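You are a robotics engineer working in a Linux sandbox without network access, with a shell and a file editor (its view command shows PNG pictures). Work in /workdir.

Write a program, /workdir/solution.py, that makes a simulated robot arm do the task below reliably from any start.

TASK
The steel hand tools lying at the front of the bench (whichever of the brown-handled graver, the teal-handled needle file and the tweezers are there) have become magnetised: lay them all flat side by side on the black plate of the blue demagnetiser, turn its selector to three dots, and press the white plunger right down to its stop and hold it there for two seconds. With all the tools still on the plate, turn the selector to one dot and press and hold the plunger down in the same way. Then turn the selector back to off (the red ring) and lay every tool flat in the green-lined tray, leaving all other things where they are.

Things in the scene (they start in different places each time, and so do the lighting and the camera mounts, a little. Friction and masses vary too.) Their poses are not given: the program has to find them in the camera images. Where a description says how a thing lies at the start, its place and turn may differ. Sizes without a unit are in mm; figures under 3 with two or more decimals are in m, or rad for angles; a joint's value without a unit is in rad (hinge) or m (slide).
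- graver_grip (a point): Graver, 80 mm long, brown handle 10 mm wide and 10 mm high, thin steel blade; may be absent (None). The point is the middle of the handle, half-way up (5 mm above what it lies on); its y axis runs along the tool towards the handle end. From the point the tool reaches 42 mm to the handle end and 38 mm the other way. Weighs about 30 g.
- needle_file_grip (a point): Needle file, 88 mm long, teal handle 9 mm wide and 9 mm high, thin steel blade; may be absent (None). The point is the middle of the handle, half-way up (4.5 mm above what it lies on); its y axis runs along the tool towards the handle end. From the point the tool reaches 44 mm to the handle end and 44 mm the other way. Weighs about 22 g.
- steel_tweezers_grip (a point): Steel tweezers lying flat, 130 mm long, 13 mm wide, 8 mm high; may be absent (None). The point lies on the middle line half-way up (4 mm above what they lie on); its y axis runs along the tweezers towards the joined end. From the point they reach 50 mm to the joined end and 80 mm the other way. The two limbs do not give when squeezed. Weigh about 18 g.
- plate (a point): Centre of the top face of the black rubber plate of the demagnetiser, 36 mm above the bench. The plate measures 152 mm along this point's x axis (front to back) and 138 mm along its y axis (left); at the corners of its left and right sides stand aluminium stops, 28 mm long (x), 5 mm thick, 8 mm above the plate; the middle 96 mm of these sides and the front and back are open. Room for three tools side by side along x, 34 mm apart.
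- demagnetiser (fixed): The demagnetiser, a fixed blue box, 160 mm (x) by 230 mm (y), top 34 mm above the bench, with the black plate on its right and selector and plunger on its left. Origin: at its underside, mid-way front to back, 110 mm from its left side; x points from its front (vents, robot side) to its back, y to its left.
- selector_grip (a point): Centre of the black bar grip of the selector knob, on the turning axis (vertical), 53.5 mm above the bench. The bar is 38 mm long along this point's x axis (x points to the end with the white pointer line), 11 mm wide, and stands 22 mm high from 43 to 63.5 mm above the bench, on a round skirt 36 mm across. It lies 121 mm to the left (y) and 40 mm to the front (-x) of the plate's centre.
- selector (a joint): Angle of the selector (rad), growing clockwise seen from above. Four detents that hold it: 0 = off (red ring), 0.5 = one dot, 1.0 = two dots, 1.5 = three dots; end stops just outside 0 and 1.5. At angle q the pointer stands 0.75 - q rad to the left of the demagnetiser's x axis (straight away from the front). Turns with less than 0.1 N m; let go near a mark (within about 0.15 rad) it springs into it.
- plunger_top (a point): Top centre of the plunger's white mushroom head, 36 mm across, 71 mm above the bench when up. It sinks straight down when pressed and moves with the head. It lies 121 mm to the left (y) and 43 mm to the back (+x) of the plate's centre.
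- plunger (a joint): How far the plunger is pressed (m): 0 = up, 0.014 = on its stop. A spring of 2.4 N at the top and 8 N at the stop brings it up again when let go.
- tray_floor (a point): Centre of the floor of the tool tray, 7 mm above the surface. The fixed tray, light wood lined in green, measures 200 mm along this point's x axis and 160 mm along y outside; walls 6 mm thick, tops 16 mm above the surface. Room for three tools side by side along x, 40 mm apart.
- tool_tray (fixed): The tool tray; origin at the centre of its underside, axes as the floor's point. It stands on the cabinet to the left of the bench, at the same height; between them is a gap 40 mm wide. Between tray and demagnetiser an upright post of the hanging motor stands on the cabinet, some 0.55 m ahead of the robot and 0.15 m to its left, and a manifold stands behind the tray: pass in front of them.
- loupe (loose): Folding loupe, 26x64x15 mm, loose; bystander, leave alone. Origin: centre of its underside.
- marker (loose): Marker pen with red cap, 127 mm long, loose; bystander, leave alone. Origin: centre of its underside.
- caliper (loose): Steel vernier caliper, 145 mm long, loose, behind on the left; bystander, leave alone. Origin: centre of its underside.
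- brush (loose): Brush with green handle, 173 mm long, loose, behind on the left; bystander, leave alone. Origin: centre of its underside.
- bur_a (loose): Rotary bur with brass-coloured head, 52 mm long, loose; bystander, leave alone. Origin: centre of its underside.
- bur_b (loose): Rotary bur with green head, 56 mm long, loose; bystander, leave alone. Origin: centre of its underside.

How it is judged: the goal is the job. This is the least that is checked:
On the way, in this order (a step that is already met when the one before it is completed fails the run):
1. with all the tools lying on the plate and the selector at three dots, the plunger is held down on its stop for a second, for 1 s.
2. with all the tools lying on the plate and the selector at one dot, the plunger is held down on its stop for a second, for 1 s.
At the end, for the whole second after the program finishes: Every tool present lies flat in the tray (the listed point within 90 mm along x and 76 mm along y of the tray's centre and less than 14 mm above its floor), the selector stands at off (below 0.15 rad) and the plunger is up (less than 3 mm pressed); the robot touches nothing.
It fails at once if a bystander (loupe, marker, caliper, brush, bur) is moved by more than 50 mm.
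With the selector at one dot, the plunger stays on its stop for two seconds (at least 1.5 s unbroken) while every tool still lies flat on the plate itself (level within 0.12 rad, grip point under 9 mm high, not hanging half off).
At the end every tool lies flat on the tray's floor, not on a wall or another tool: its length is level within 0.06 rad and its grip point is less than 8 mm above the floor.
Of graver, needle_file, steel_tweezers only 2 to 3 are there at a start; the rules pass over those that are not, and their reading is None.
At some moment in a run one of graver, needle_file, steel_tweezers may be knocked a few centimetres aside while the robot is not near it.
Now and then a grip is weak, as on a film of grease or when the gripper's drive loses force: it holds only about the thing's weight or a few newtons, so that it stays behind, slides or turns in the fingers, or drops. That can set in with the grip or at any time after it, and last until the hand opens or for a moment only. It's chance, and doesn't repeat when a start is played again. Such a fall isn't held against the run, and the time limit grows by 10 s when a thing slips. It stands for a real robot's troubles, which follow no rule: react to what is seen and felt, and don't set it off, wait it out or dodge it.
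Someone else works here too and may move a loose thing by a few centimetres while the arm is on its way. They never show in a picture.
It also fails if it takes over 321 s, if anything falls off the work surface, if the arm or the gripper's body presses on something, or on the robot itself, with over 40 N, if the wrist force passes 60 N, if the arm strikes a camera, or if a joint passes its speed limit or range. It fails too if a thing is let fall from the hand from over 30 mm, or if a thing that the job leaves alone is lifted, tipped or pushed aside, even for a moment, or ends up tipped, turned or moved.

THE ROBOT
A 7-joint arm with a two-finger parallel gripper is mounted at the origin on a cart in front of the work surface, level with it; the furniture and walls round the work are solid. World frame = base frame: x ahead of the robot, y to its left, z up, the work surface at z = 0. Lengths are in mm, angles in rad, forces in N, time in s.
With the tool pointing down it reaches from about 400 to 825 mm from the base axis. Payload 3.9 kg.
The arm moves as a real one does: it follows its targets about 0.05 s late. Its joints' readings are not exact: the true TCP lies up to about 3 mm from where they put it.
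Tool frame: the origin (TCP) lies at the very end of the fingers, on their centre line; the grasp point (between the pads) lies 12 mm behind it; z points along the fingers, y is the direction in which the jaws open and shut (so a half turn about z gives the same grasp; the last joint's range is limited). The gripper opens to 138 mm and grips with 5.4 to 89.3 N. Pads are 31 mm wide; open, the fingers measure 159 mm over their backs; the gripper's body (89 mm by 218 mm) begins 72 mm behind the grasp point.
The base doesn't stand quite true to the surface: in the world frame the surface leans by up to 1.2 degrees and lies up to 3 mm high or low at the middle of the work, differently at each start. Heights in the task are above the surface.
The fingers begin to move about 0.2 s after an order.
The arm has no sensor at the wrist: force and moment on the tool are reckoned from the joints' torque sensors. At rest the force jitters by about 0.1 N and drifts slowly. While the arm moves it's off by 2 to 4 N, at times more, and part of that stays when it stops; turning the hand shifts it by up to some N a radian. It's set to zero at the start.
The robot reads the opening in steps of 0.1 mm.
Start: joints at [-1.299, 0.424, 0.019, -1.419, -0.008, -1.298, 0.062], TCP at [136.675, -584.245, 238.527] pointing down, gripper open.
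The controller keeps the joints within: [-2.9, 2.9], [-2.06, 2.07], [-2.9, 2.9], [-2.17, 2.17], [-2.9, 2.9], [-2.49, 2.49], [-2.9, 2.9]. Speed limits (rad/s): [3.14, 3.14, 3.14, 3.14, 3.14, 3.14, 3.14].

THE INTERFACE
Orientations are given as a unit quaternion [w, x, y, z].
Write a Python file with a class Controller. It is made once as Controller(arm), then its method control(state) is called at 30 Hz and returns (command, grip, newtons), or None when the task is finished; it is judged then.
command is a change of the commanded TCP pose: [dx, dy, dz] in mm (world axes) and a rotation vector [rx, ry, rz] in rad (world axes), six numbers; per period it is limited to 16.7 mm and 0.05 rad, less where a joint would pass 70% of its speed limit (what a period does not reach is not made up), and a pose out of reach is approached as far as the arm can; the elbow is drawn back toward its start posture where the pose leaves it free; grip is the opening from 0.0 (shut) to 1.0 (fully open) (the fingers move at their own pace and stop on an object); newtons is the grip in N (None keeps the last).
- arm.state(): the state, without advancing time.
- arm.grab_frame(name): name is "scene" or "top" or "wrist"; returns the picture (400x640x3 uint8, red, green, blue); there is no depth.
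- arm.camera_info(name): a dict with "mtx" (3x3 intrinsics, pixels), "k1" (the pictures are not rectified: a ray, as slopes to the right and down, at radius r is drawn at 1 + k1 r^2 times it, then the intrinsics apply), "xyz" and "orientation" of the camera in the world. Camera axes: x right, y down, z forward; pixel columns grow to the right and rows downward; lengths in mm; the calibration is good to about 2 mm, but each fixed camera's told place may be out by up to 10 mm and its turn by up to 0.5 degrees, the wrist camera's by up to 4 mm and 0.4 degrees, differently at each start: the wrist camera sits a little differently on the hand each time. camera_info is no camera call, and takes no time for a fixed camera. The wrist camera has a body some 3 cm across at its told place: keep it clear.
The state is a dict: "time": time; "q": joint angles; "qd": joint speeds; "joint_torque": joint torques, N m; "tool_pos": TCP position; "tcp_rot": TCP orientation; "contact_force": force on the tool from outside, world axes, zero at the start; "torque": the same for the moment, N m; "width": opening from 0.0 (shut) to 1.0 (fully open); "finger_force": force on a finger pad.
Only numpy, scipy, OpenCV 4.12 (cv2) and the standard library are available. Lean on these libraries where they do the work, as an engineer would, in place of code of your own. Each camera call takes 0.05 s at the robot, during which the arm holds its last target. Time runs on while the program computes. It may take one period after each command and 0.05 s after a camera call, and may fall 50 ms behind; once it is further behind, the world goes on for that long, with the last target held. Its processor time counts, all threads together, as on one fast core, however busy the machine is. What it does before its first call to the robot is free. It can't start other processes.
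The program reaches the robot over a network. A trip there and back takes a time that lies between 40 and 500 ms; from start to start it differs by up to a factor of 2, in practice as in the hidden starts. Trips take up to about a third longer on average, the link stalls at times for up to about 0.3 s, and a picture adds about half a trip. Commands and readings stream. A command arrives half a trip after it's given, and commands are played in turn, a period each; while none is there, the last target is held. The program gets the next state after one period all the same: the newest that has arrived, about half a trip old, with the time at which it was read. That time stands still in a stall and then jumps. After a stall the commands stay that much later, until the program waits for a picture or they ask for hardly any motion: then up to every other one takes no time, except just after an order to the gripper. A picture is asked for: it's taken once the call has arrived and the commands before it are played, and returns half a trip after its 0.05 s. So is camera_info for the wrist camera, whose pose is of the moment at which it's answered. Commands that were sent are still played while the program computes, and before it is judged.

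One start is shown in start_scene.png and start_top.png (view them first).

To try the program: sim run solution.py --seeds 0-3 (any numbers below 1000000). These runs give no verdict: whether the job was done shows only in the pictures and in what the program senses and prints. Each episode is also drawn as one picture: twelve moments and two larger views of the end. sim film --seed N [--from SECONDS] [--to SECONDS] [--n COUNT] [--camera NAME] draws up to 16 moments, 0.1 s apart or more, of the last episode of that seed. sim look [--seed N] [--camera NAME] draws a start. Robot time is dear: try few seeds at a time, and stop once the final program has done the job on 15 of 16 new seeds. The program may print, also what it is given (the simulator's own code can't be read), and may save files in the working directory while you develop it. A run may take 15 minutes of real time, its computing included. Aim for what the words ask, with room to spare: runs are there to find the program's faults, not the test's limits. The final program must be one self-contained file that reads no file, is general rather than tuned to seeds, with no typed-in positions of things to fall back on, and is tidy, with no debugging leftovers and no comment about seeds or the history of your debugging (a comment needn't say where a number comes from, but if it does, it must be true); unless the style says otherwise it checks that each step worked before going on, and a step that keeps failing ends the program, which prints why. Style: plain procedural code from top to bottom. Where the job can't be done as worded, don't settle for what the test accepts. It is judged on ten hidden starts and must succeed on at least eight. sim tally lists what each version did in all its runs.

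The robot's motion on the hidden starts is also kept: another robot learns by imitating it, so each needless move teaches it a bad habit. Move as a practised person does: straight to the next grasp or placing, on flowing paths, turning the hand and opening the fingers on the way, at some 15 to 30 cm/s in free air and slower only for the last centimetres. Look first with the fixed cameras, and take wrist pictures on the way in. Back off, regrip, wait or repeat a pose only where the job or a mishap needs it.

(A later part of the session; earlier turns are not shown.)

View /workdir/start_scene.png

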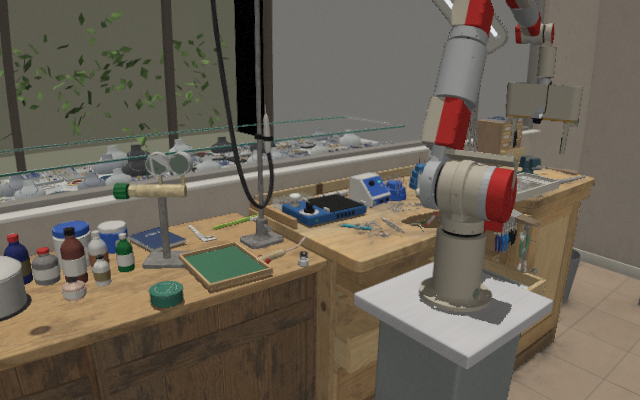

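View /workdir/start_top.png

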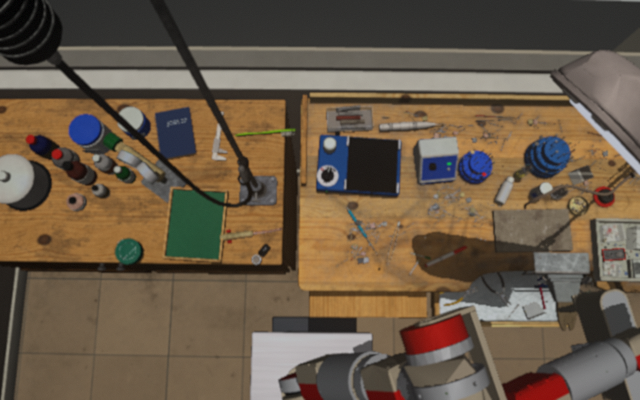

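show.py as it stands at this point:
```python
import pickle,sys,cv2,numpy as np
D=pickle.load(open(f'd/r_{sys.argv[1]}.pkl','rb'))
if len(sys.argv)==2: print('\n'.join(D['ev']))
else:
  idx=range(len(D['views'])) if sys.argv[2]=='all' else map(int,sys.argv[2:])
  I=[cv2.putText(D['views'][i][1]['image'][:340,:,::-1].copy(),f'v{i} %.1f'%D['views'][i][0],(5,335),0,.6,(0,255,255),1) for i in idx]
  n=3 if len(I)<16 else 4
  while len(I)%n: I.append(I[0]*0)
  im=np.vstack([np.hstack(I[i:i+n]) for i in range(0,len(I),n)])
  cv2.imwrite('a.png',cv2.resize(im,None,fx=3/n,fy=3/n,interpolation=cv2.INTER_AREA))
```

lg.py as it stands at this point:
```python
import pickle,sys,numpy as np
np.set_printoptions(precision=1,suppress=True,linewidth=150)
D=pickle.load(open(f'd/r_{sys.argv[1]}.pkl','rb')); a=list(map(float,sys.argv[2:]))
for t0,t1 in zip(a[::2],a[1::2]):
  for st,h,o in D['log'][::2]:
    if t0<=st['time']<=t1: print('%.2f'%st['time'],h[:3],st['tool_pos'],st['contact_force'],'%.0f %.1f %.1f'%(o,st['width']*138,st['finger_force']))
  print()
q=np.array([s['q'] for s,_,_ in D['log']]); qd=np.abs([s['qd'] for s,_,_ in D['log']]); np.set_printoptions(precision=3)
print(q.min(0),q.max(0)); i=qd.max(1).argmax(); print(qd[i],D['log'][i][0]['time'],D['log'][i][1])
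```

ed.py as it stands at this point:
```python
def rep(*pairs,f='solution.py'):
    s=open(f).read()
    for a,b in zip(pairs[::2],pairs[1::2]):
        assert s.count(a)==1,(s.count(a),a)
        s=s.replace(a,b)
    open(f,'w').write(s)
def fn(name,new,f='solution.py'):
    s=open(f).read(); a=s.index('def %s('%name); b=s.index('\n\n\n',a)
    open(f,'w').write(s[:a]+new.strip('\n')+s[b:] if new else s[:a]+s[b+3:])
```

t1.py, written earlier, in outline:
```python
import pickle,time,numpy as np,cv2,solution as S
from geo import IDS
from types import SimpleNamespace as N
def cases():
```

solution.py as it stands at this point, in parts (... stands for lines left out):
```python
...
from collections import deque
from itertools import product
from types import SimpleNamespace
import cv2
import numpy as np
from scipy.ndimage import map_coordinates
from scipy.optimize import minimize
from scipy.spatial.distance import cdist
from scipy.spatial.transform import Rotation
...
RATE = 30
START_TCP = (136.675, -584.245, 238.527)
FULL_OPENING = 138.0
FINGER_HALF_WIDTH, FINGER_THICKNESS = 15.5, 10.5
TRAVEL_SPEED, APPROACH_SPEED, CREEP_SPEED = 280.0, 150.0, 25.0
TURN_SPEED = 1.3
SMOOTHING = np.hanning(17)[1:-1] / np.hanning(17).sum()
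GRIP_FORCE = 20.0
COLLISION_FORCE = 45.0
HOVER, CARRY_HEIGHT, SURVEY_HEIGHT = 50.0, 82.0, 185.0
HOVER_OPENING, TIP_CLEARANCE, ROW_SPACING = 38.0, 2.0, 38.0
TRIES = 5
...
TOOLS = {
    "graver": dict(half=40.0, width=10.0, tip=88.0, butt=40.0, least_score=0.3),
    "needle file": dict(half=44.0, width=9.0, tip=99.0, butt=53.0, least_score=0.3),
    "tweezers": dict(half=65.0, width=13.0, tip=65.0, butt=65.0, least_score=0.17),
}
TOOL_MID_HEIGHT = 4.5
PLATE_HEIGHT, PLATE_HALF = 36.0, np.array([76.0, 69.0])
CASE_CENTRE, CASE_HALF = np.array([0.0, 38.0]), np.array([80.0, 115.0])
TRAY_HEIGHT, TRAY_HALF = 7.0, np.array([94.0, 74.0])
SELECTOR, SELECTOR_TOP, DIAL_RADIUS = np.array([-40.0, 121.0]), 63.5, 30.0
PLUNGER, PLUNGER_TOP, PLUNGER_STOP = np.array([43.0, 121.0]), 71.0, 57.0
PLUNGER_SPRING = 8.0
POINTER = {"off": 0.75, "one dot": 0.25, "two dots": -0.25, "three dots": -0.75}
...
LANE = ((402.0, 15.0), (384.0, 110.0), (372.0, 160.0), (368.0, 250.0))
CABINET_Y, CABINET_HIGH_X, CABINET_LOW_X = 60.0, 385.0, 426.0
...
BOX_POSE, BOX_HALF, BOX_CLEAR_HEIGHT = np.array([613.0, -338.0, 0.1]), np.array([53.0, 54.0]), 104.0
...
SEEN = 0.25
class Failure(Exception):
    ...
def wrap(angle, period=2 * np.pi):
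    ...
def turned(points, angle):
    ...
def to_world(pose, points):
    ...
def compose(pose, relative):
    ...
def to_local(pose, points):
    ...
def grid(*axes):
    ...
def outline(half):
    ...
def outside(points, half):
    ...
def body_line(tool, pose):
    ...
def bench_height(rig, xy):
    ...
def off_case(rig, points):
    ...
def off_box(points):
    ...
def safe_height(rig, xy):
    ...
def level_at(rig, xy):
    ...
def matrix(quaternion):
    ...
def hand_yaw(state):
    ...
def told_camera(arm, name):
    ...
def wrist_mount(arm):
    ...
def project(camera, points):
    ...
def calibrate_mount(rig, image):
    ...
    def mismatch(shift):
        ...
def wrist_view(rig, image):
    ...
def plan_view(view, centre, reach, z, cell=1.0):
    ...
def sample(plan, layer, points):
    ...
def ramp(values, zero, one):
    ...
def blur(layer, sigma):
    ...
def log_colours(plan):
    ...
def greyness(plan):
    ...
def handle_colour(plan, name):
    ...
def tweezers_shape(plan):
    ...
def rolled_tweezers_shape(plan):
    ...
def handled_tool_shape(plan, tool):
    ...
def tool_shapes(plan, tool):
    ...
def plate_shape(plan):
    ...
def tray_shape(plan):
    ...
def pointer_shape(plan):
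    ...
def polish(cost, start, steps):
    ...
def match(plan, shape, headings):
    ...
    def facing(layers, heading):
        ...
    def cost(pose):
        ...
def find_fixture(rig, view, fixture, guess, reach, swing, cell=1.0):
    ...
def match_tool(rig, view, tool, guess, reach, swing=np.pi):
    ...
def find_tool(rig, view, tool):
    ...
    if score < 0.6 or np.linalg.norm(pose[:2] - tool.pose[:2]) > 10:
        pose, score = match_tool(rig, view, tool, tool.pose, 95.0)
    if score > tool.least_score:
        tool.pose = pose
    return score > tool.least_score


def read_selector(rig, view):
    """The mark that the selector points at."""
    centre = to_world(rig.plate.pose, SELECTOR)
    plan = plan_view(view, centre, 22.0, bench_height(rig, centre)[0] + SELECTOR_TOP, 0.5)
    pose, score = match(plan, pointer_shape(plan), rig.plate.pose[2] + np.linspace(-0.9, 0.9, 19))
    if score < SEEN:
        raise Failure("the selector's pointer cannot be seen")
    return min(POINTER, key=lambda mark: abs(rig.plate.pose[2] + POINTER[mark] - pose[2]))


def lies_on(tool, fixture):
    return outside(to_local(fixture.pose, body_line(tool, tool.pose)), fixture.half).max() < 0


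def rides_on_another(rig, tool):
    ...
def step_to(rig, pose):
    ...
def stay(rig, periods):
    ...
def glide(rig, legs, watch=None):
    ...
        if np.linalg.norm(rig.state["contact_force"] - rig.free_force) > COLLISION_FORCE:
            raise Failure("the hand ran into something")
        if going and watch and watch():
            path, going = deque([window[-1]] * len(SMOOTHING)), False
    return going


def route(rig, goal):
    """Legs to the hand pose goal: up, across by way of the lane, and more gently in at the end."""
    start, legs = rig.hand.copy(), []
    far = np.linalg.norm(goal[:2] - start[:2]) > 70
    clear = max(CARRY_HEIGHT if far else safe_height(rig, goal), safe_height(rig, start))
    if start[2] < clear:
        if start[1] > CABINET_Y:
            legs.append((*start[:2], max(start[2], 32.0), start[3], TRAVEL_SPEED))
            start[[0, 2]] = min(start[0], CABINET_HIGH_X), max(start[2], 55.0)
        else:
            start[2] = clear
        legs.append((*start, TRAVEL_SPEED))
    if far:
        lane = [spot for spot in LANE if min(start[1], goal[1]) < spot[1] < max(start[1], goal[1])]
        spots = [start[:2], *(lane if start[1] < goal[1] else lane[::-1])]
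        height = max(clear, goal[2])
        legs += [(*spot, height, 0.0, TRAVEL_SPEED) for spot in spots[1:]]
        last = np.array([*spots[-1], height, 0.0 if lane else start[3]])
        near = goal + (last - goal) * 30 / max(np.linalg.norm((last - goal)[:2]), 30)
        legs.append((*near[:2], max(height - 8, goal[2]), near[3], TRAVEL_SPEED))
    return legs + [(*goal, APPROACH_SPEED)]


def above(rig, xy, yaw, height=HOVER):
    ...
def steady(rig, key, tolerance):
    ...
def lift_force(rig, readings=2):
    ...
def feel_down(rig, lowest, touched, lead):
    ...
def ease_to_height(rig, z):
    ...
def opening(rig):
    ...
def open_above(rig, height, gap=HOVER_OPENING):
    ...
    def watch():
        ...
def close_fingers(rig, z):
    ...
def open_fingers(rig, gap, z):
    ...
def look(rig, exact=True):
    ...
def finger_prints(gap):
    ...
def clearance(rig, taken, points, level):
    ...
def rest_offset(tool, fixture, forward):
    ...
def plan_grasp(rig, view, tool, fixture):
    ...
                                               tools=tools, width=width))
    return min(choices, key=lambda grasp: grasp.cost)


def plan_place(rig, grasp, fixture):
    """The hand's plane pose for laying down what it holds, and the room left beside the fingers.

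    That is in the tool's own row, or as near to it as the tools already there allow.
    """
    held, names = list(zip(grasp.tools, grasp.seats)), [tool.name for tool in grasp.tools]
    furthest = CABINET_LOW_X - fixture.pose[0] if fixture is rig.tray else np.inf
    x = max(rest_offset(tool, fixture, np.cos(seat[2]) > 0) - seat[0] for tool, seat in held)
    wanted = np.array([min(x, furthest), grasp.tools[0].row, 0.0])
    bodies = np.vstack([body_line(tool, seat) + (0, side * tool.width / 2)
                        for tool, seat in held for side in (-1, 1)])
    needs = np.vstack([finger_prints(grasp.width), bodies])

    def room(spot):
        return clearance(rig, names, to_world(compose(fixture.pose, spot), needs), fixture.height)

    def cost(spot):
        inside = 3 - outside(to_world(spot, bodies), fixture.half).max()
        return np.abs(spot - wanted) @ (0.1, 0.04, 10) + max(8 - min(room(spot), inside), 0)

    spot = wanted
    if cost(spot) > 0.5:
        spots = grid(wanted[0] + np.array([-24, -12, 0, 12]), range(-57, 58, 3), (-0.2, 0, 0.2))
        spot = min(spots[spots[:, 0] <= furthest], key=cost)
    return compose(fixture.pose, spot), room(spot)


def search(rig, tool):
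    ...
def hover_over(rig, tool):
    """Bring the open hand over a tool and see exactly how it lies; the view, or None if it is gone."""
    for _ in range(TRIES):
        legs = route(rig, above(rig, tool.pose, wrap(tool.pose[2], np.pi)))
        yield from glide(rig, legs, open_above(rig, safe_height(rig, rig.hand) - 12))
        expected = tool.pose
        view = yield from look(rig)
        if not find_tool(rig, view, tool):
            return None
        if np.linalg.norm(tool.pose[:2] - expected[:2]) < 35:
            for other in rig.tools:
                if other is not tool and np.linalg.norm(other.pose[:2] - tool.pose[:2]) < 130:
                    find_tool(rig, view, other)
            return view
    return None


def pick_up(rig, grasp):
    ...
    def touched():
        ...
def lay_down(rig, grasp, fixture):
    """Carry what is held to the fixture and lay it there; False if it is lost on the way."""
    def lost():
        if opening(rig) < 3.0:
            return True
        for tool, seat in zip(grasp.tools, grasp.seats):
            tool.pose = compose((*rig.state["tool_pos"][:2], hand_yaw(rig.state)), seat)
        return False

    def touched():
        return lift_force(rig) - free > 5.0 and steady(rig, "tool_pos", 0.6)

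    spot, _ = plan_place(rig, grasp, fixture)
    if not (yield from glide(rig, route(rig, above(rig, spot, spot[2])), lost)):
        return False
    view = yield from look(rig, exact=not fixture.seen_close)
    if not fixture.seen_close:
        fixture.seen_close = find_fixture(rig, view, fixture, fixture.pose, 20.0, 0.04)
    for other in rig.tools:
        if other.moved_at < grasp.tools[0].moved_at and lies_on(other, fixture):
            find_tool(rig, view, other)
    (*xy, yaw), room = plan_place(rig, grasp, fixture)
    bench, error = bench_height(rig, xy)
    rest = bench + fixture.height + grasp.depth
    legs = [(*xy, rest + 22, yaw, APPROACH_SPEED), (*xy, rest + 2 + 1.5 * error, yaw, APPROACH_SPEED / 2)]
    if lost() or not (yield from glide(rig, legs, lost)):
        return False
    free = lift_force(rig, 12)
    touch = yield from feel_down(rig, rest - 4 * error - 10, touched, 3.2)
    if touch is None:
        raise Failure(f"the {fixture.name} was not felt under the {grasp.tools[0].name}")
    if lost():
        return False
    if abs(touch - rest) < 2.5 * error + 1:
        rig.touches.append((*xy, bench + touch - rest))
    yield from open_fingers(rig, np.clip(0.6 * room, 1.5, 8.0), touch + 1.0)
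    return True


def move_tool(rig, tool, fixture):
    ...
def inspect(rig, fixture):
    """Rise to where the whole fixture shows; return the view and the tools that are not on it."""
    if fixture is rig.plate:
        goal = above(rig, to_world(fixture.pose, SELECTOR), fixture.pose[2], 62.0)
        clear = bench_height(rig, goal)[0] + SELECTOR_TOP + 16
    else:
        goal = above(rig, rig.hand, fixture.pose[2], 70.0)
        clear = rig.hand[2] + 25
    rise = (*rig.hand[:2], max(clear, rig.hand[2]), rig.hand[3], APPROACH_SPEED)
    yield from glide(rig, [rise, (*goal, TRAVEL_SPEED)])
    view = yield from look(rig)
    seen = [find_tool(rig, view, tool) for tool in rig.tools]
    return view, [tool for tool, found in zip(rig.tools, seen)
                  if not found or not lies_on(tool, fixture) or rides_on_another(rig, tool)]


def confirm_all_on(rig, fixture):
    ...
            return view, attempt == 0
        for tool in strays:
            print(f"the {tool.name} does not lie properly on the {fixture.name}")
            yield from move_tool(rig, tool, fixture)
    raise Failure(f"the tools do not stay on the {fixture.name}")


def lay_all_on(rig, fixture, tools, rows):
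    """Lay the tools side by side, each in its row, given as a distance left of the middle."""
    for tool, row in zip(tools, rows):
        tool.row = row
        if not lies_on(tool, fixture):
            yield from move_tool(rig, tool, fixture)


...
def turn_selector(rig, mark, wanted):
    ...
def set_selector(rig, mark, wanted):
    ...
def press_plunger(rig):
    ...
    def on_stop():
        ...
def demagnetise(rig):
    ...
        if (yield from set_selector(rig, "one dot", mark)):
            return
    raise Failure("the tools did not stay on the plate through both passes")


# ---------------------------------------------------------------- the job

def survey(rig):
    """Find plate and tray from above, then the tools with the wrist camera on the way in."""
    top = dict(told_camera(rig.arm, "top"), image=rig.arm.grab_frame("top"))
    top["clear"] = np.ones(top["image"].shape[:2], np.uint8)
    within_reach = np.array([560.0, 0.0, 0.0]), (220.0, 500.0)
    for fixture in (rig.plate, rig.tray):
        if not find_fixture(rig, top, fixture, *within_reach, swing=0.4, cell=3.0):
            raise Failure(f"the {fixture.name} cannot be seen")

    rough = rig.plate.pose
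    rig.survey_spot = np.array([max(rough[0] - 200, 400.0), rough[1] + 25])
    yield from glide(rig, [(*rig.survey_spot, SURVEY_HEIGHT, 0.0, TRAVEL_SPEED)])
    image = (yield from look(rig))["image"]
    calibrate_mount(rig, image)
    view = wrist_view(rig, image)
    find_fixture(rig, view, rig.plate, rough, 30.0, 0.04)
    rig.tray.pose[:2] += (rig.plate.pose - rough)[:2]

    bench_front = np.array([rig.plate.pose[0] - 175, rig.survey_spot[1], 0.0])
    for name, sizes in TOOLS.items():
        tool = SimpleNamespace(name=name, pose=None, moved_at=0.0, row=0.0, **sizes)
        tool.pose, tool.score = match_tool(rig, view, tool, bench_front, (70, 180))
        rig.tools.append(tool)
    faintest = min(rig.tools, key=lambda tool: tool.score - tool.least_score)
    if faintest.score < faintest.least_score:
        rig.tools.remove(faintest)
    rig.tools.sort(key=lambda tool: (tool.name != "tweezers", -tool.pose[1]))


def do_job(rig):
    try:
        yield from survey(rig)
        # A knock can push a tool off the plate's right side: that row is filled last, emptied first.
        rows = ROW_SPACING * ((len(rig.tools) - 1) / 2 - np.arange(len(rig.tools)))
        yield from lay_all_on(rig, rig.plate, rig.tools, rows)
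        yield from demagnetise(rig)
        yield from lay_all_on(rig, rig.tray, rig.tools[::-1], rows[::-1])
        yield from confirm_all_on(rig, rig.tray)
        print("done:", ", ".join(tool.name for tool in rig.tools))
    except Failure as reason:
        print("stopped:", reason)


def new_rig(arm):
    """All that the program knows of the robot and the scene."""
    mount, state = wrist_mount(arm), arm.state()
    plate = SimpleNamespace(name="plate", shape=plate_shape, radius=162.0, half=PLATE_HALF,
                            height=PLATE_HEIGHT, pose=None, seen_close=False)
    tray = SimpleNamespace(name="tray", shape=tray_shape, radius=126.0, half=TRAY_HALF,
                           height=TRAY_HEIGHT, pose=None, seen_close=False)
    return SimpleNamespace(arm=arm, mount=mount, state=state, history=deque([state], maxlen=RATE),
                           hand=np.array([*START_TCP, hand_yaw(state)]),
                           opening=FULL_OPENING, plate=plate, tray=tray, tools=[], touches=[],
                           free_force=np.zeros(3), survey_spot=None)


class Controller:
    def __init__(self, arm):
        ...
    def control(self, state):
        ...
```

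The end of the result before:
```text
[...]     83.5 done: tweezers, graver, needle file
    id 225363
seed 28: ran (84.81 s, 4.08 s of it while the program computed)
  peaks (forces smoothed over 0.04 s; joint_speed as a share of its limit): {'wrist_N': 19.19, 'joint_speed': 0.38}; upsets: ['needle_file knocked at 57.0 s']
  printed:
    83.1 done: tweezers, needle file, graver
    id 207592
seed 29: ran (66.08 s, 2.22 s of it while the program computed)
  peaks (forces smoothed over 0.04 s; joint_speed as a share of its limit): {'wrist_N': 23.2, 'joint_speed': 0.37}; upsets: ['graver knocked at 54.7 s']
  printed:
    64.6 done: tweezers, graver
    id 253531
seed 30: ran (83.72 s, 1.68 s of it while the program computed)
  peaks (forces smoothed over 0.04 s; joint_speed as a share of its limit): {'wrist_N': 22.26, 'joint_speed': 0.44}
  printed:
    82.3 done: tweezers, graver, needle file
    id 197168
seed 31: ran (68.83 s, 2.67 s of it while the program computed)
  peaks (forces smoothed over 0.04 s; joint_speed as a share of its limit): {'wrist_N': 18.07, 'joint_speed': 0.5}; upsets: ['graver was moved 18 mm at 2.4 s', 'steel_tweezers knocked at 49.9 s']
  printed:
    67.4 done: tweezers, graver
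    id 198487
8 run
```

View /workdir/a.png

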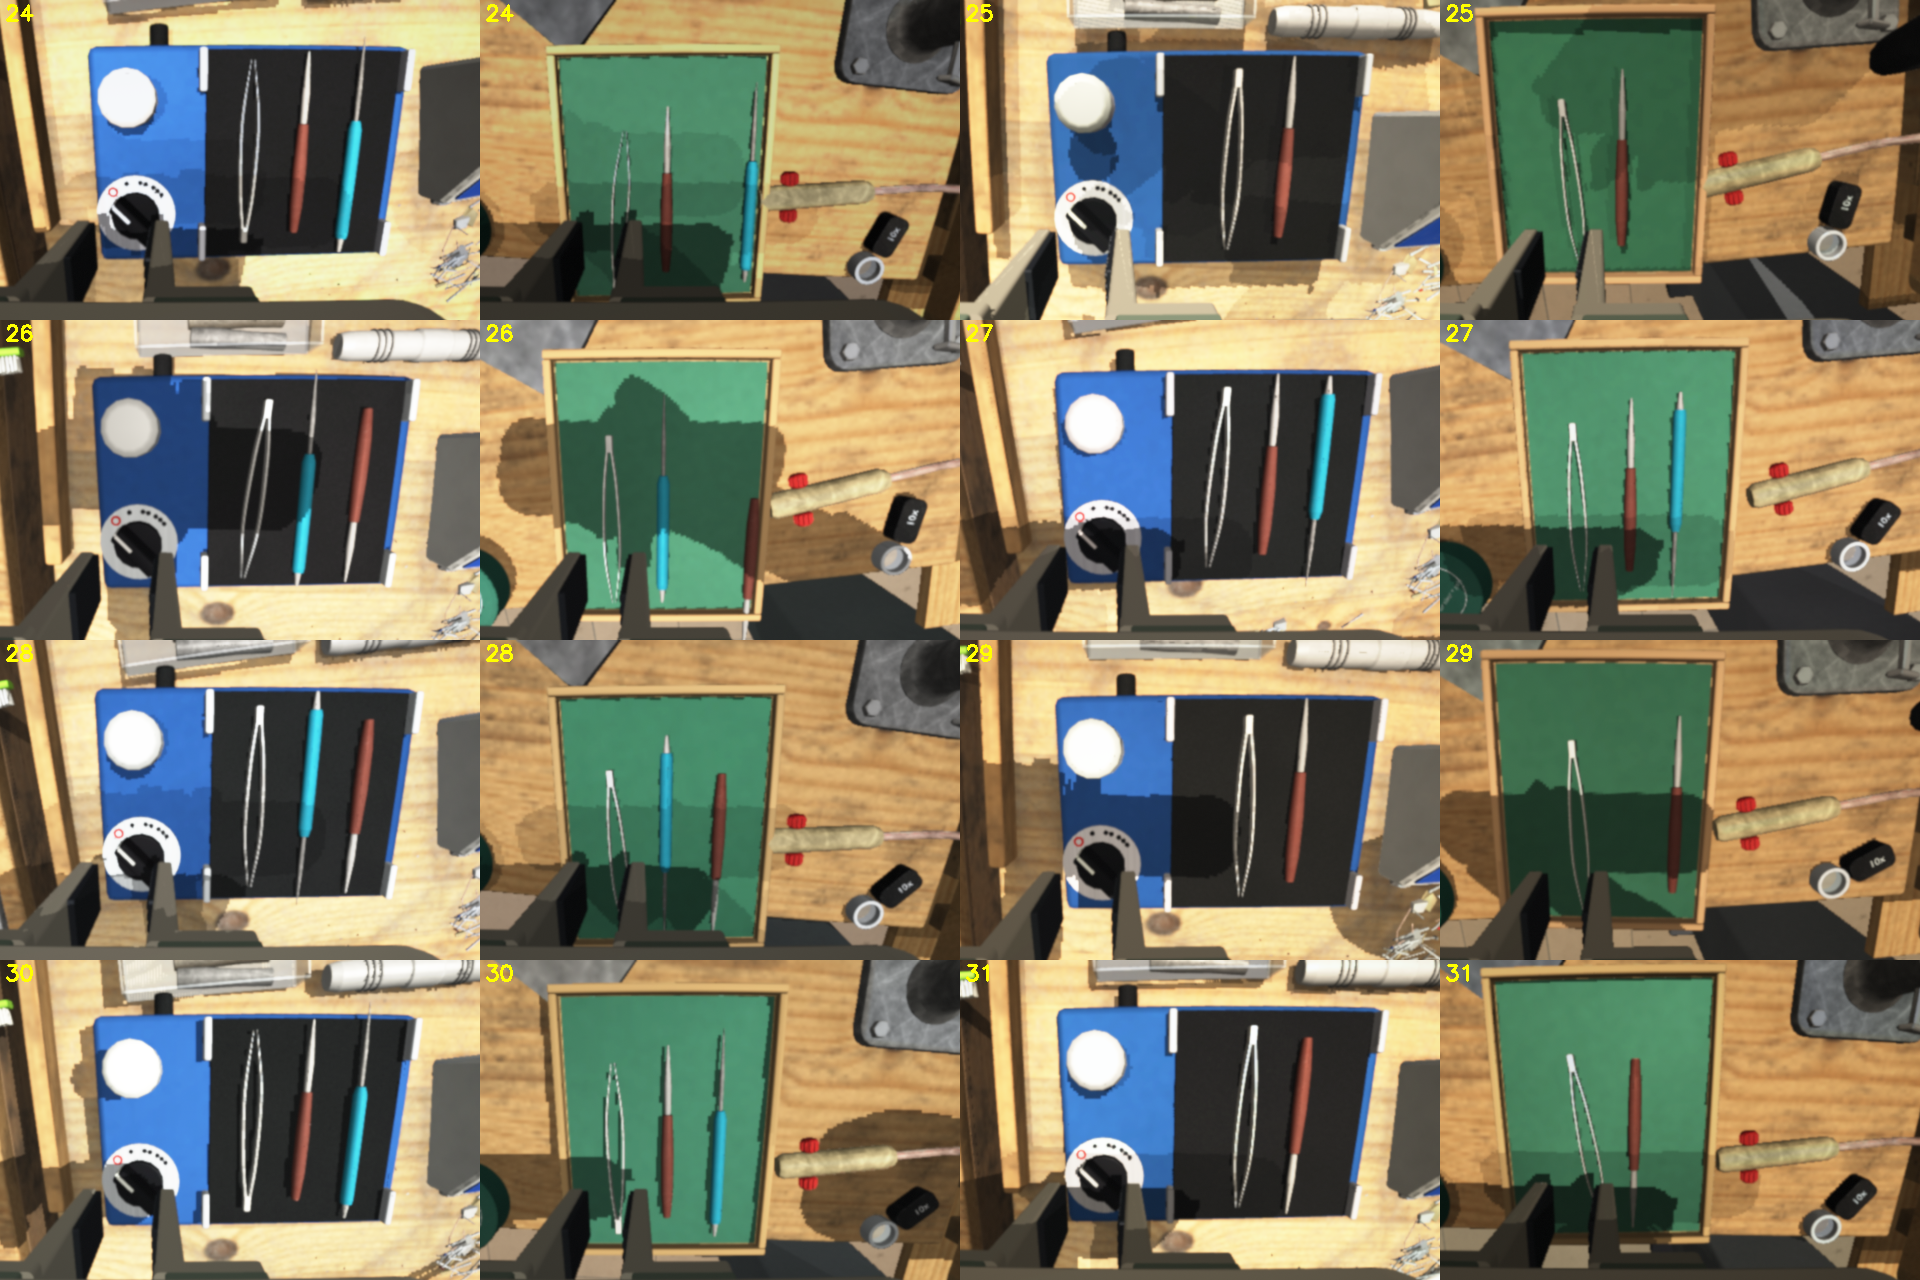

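```bash
cd /workdir; python3 show.py 198487 | tail -16; python3 lg.py 198487 65.3 66.9;python3 show.py 198487 all
```

View /workdir/a.png

```text
57.9 v11 match_tool tweezers [ 622.37 -150.52    3.26] 0.1 d [ 9.63 -5.16]
57.9 v11 match_tool tweezers [ 658.76 -148.97    3.15] 0.93 d [46.01 -3.6 ]
59.3 v12 look [ 658.76 -148.97   87.37    0.01] [ 0.43 -0.16 -0.03]
59.3 v12 match_tool tweezers [ 658.95 -145.68    3.15] 0.85 d [0.19 3.29]
59.3 v12 plan_grasp [0. 0.] 29.00000000000002 1 0.0
60.5 v12 feel_down None low 39.4 ff 0.0 F -2.6 [ 658.95 -145.68   39.38    0.01] [1.38 0.48]
61.0 v12 close_fingers 12.3 [-0.21  0.03 -0.59] 20.004453204019228
61.0 v12 plan_place [411.82 354.41   0.04] 9.0
64.4 v13 look [385.   354.41  56.07   0.04] [ 0.35 -0.65  0.16]
64.4 v13 match_tool graver [431.51 315.78   3.16] 0.85 d [-1.04 -1.59]
64.4 v13 plan_place [411.82 354.41   0.04] 9.0
65.7 v13 feel_down 8.4 low -4.9 ff 20.1 F 10.7 [411.82 354.41   5.3    0.04] [-0.93  0.58]
67.4 v14 look [385.   354.41  76.62   0.04] [ 1.49 -0.88  0.05]
67.4 v14 match_tool tweezers [413.74 351.25   3.34] 0.76 d [ 0.27 -4.65]
67.4 v14 match_tool graver [431.56 316.34   3.16] 0.82 d [0.04 0.56]
67.4 v14 done: tweezers, graver
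65.35 [411.8 354.4   9.5] [413.2 357.9  11.7] [-4.7 -1.3 -3.6] 0 12.3 20.0
65.42 [411.8 354.4   7.8] [412.7 358.5  11.7] [-3.5 -1.3 -3.3] 0 12.3 20.0
65.49 [411.8 354.4   7.1] [413.  358.3  11.4] [-4.2 -2.3 -2.3] 0 12.3 20.0
65.56 [411.8 354.4   6.3] [413.  357.4   9.4] [-3.4 -1.4 -0.3] 0 12.3 20.0
65.62 [411.8 354.4   5.4] [413.  356.3   8.6] [-4.5 -0.2  1.9] 0 12.3 20.0
65.69 [411.8 354.4   5.3] [413.5 355.9   8.5] [-4.8  1.1  8.4] 0 12.3 20.0
65.76 [411.8 354.4   7.4] [413.5 355.9   8.4] [-4.   0.3 14. ] 23 12.3 20.1
65.83 [411.8 354.4   9.4] [413.5 355.9   8.4] [-4.3  0.7 13.3] 23 12.3 20.1
65.89 [411.8 354.4   9.4] [413.5 355.9   8.4] [-4.1  0.7 13. ] 23 12.3 20.1
65.96 [411.8 354.4   9.4] [413.5 355.9   8.4] [-3.9  0.8 12.5] 23 12.3 20.1
66.02 [411.8 354.4   9.4] [413.3 355.7   8. ] [-1.5  2.3 -0.8] 23 14.3 0.1
66.09 [411.8 354.4   9.6] [413.  352.9   8.1] [-7.4 -0.2  2.8] 23 21.2 0.6
66.15 [411.8 354.4  10.5] [413.3 352.1   8.1] [-9.5  1.4  5.8] 23 22.6 3.2
66.22 [411.8 354.4  13.1] [413.3 351.9   8. ] [-7.5 -0.2 10.8] 23 23.0 6.7
66.28 [411.4 354.4  18.4] [413.3 351.8   8. ] [-6.9 -0.3  8.1] 23 23.2 4.9
66.36 [409.7 354.4  26.7] [413.  351.6   8.2] [-3.8  2.6 -1.3] 23 23.2 0.1
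66.42 [406.  354.4  37.8] [409.2 348.   10.5] [-5.2 -1.2 -4.8] 23 23.2 0.0
66.49 [400.5 354.4  50.1] [406.5 346.9  18.3] [-3.3 -1.7 -4.4] 23 23.2 0.0
66.55 [394.5 354.4  61.2] [404.7 348.3  28.4] [-3.2 -1.1 -4.9] 23 23.2 0.0
66.62 [389.5 354.4  69.6] [401.7 351.   42.1] [-3.8  1.1 -1.7] 23 23.2 0.0
66.68 [386.4 354.4  74.3] [395.8 351.8  55. ] [-5.3 -1.1 -1.7] 23 23.2 0.0
66.75 [385.2 354.4  76.2] [391.2 353.4  65.8] [-3.2 -1.6 -2.6] 23 23.2 0.0
66.82 [385.  354.4  76.6] [387.5 355.2  72.9] [-4.9 -0.9 -2.7] 23 23.2 0.0
66.88 [385.  354.4  76.6] [384.4 357.1  76. ] [-5.5 -0.8 -2.4] 23 23.2 0.0

[-1.295  0.115 -0.211 -2.148 -0.084 -1.295 -1.376] [ 0.828  0.735  0.315 -1.373  0.143 -0.545  0.801]
[0.315 0.32  0.061 0.41  0.117 0.034 1.563] 21.5167 [568.322 -48.38   98.698   0.034]
```

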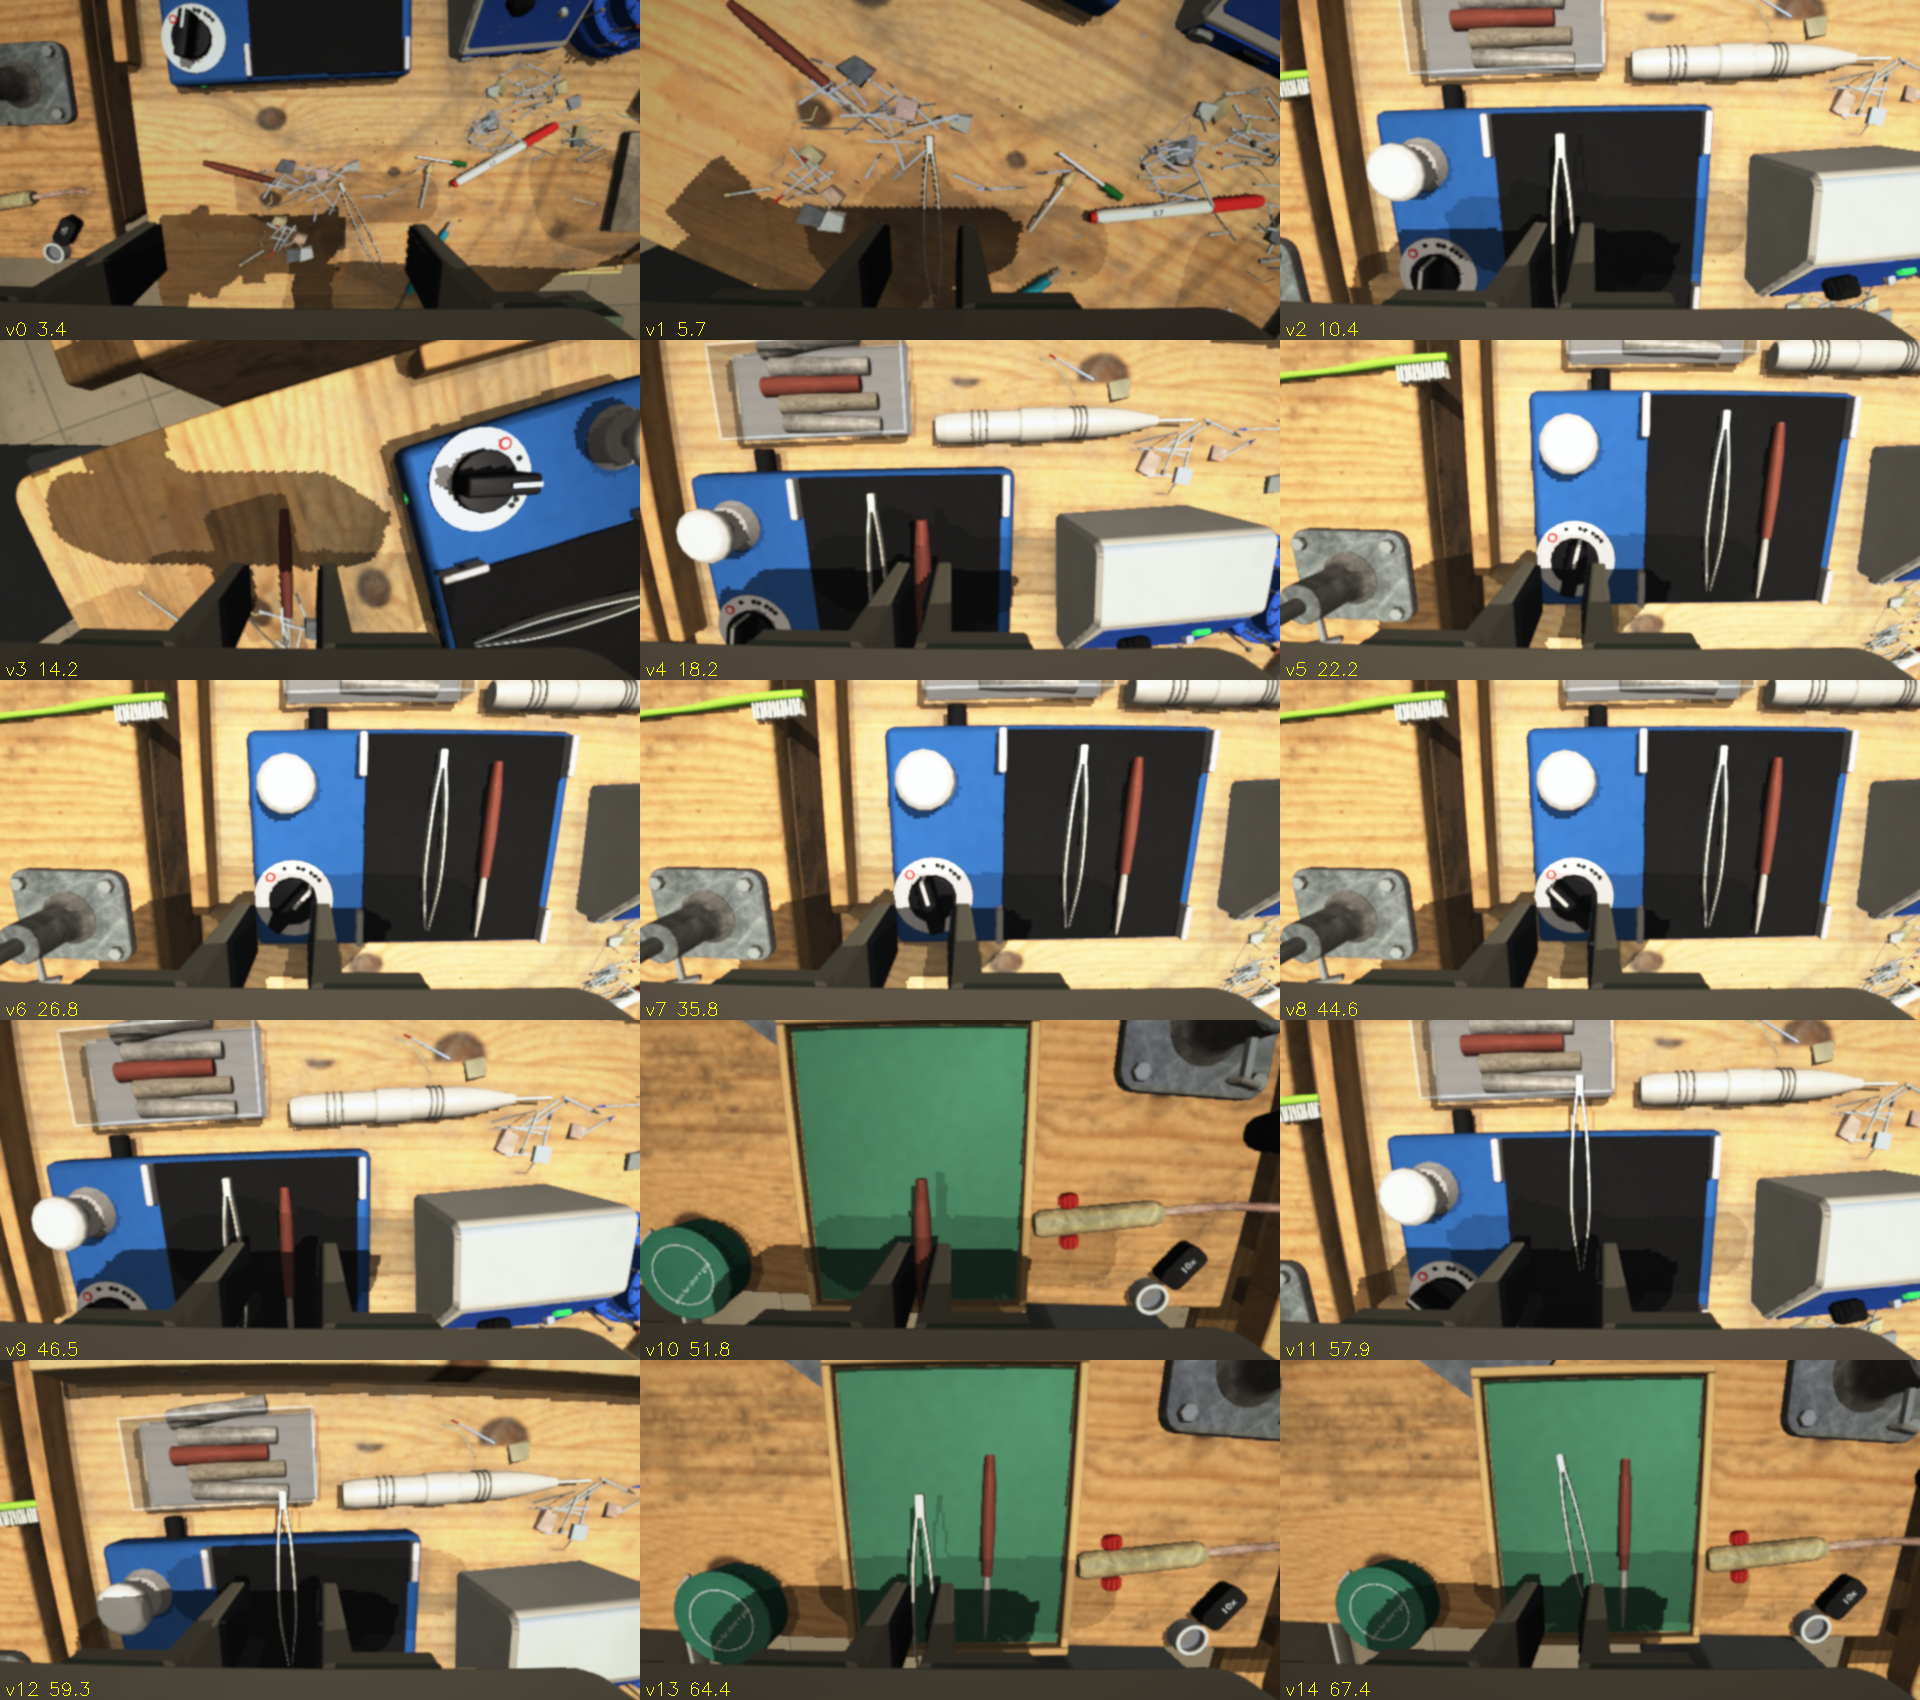

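```bash
cd /workdir; python3 - <<'E'
from ed import rep,fn
fn('survey','''
def survey(rig):
    """Find plate and tray from above, then the tools with the wrist camera on the way in."""
    top = dict(told_camera(rig.arm, "top"), image=rig.arm.grab_frame("top"))
    top["clear"] = np.ones(top["image"].shape[:2], np.uint8)
    within_reach = np.array([560.0, 0.0, 0.0]), (220.0, 500.0)
    for fixture in (rig.plate, rig.tray):
        if not find_fixture(rig, top, fixture, *within_reach, swing=0.4, cell=3.0):
            raise Failure(f"the {fixture.name} cannot be seen")
    calibrate_mount(rig, rig.arm.grab_frame("wrist"))

    # From here the narrowed fingers hide only bench that lies too near the robot to be reached.
    rough, rig.opening = rig.plate.pose, HOVER_OPENING
    rig.survey_spot = np.array([max(rough[0] - 205, 400.0), rough[1] + 50])
    yield from glide(rig, [(*rig.survey_spot, SURVEY_HEIGHT, 0.0, TRAVEL_SPEED)])
    view = yield from look(rig)
    find_fixture(rig, view, rig.plate, rough, 30.0, 0.04)
    rig.tray.pose[:2] += (rig.plate.pose - rough)[:2]
    notice_tools(rig, view)
    if not rig.tools:
        raise Failure("no tool can be seen on the bench")
    rig.tools.sort(key=lambda tool: (tool.name != "tweezers", -tool.pose[1]))
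''')
fn('lay_all_on','''
def lay_all_on(rig, fixture, tools):
    for tool in tools:
        if not lies_on(tool, fixture):
            yield from move_tool(rig, tool, fixture)
''')
rep('''        # A knock can push a tool off the plate's right side: that row is filled last, emptied first.
        rows = ROW_SPACING * ((len(rig.tools) - 1) / 2 - np.arange(len(rig.tools)))
        yield from lay_all_on(rig, rig.plate, rig.tools, rows)
''','''        # A knock can push a tool off the plate's right side: that row is filled last, emptied first.
        yield from lay_all_on(rig, rig.plate, rig.tools)
        if len(rig.tools) < 2:
            raise Failure("only one tool can be found")
''',', rows[::-1])',')','row=0.0, ' if 0 else 'grasp.tools[0].row, 0.0])','row * ROW_SPACING, 0.0])',
'''    wanted = np.array([min(x''','''    row = (len(rig.tools) - 1) / 2 - [tool.name for tool in rig.tools].index(names[0])
    wanted = np.array([min(x''',
"That is in the tool's own row, or as near to it as the tools already there allow.","The tools have their rows from left to right; each goes as near its own as the others allow.",
'def read_selector(','''def notice_tools(rig, view):
    """Add to the known tools any other that shows on the bench in front of the demagnetiser."""
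    bench_front = np.array([*(rig.plate.pose[:2] + (-190, 10)), 0.0])
    for name in [name for name in TOOLS if all(tool.name != name for tool in rig.tools)]:
        tool = SimpleNamespace(name=name, pose=None, moved_at=0.0, **TOOLS[name])
        tool.pose, score = match_tool(rig, view, tool, bench_front, (90, 190))
        if score > tool.least_score:
            rig.tools.append(tool)


def read_selector(''',
'''                    find_tool(rig, view, other)
            return view''','''                    find_tool(rig, view, other)
            if not tool.moved_at:
                notice_tools(rig, view)
            return view''',
'''    needs = np.vstack([finger_prints(grasp.width), bodies])

    def room(spot):
        return clearance(rig, names, to_world(compose(fixture.pose, spot), needs), fixture.height)
''','''    fingers = finger_prints(grasp.width)

    def room(spot, points):
        return clearance(rig, names, to_world(compose(fixture.pose, spot), points), fixture.height)
''','''        return np.abs(spot - wanted) @ (0.1, 0.04, 10) + max(8 - min(room(spot), inside), 0)''',
'''        spare = min(room(spot, np.vstack([fingers, bodies])), inside)
        return np.abs(spot - wanted) @ (0.1, 0.04, 10) + max(8 - spare, 0)''','spot), room(spot)','spot), room(spot, fingers)',
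'np.clip(0.6 * room, 1.5, 8.0), touch + 1.0','np.clip(0.55 * room, 1.5, 10.0), touch + 2.0',
'''    start, legs = rig.hand.copy(), []
''','''    legs = lift_off(rig)
    start = np.array(legs[0][:4] if legs else rig.hand)
''','def route(','''def lift_off(rig):
    """The gentle first leg, if the fingers are down among the tools: a brisk start makes them sway."""
    down = rig.hand[2] < bench_height(rig, rig.hand)[0] + level_at(rig, rig.hand) + 12
    return [(*(rig.hand + (0, 0, 9, 0)), APPROACH_SPEED / 3)] if down else []


def route(''','glide(rig, [rise, (*goal','glide(rig, [*lift_off(rig), rise, (*goal',
'fixture.half).max() < 0','fixture.half).max() < fixture.slack',
'height=PLATE_HEIGHT, pose','height=PLATE_HEIGHT, slack=-3.0, pose','height=TRAY_HEIGHT, pose','height=TRAY_HEIGHT, slack=3.0, pose')
E
for s in 0 1 2 3 4 5 6 7 8 9 10 11; do cp $(sim look --seed $s --camera wrist | cut -d' ' -f2) d/w$s.png; done
python3 - <<'E'
from t1 import *
import glob
for s,rig,v,t in cases():
  a=rig.mount['xyz'].copy(); rig.mount['xyz']=np.array([75.86,22.3,-179.75]); rig.state=dict(width=1.)
  S.calibrate_mount(rig,cv2.imread(f'd/w{s}.png')[...,::-1]); print(s,rig.mount['xyz']-a)
for f in sorted(glob.glob('d/r_*')):
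  D=pickle.load(open(f,'rb')); rig=N(plate=N(pose=D['fix'][0]),tray=N(pose=D['fix'][1]),touches=D['fix'][2])
  print(f,end=' ')
  for k in (0,1,3,5):
    print([round(float(S.match_tool(rig,D['views'][k][1],N(name=n,pose=None,**z),np.array([*(rig.plate.pose[:2]+(-190,10)),0]),(90,190))[1]),2) for n,z in S.TOOLS.items()],end=' ')
  print()
E
```

```text
0 [ 0.16  0.02 -0.18]
1 [ 0.34 -0.13  0.24]
2 [ 0.02 -0.05 -0.11]
3 [ 0.   -0.11 -0.01]
4 [-0.13  0.01  0.1 ]
5 [-0.04  0.02  0.12]
6 [0.12 0.01 0.01]
7 [-0.01 -0.04  0.05]
8 [-0.04 -0.02  0.15]
9 [0.03 0.01 0.01]
10 [-0.38  0.   -0.11]
11 [-0.14 -0.11  0.13]
d/r_197168.pkl [0.84, 0.89, 0.95] [0.9, 0.91, 0.94] [0.9, 0.92, 0.16] [0.14, 0.9, 0.11] 
d/r_198487.pkl [0.83, 0.11, 0.86] [0.88, 0.13, 0.9] [0.73, -0.19, 0.1] [0.19, 0.19, 0.07] 
d/r_207592.pkl [0.89, 0.72, 0.62] [0.91, 0.78, 0.9] [0.62, 0.54, 0.15] [0.76, 0.14, 0.17] 
d/r_225363.pkl [0.84, 0.91, 0.75] [0.82, 0.69, 0.8] [0.89, 0.06, 0.05] [0.19, 0.74, 0.13] 
d/r_226153.pkl [0.78, 0.79, 0.27] [0.17, 0.17, 0.82] [0.74, 0.8, 0.18] [0.17, 0.63, 0.07] 
d/r_232780.pkl [0.89, 0.92, 0.82] [0.88, 0.58, 0.87] [0.91, 0.93, 0.12] [0.2, 0.2, 0.09] 
d/r_232907.pkl [0.85, 0.77, 0.64] [0.5, 0.82, 0.7] [0.41, 0.83, 0.2] [0.79, 0.2, 0.13] 
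d/r_237925.pkl [0.86, 0.91, 0.34] [0.33, 0.78, 0.1] [0.79, 0.19, 0.46] [0.75, 0.18, 0.16] 
d/r_238504.pkl [0.81, 0.76, 0.62] [0.2, 0.8, 0.18] [0.79, 0.2, 0.65] [0.81, 0.19, 0.11] 
d/r_243254.pkl [0.79, 0.84, 0.88] [0.44, 0.69, 0.94] [0.82, 0.74, 0.08] [0.77, -0.16, 0.14] 
d/r_253531.pkl [0.89, 0.08, 0.85] [0.2, 0.2, 0.86] [0.9, 0.2, 0.11] [0.2, 0.2, 0.11] 
d/r_254820.pkl [0.9, 0.11, 0.95] [0.18, 0.18, 0.95] [0.86, 0.17, 0.12] [0.19, 0.17, 0.07] 
d/r_255351.pkl [0.81, 0.76, 0.83] [0.87, 0.77, 0.86] [0.48, 0.76, 0.09] [0.76, 0.17, 0.09] 
d/r_264146.pkl [0.88, 0.2, 0.91] [0.91, 0.19, 0.93] [0.89, 0.17, 0.06] [0.2, 0.2, 0.07] 
d/r_276902.pkl [0.89, 0.87, 0.56] [0.2, 0.76, 0.04] [0.93, 0.2, 0.49] [0.2, 0.2, 0.71]
```

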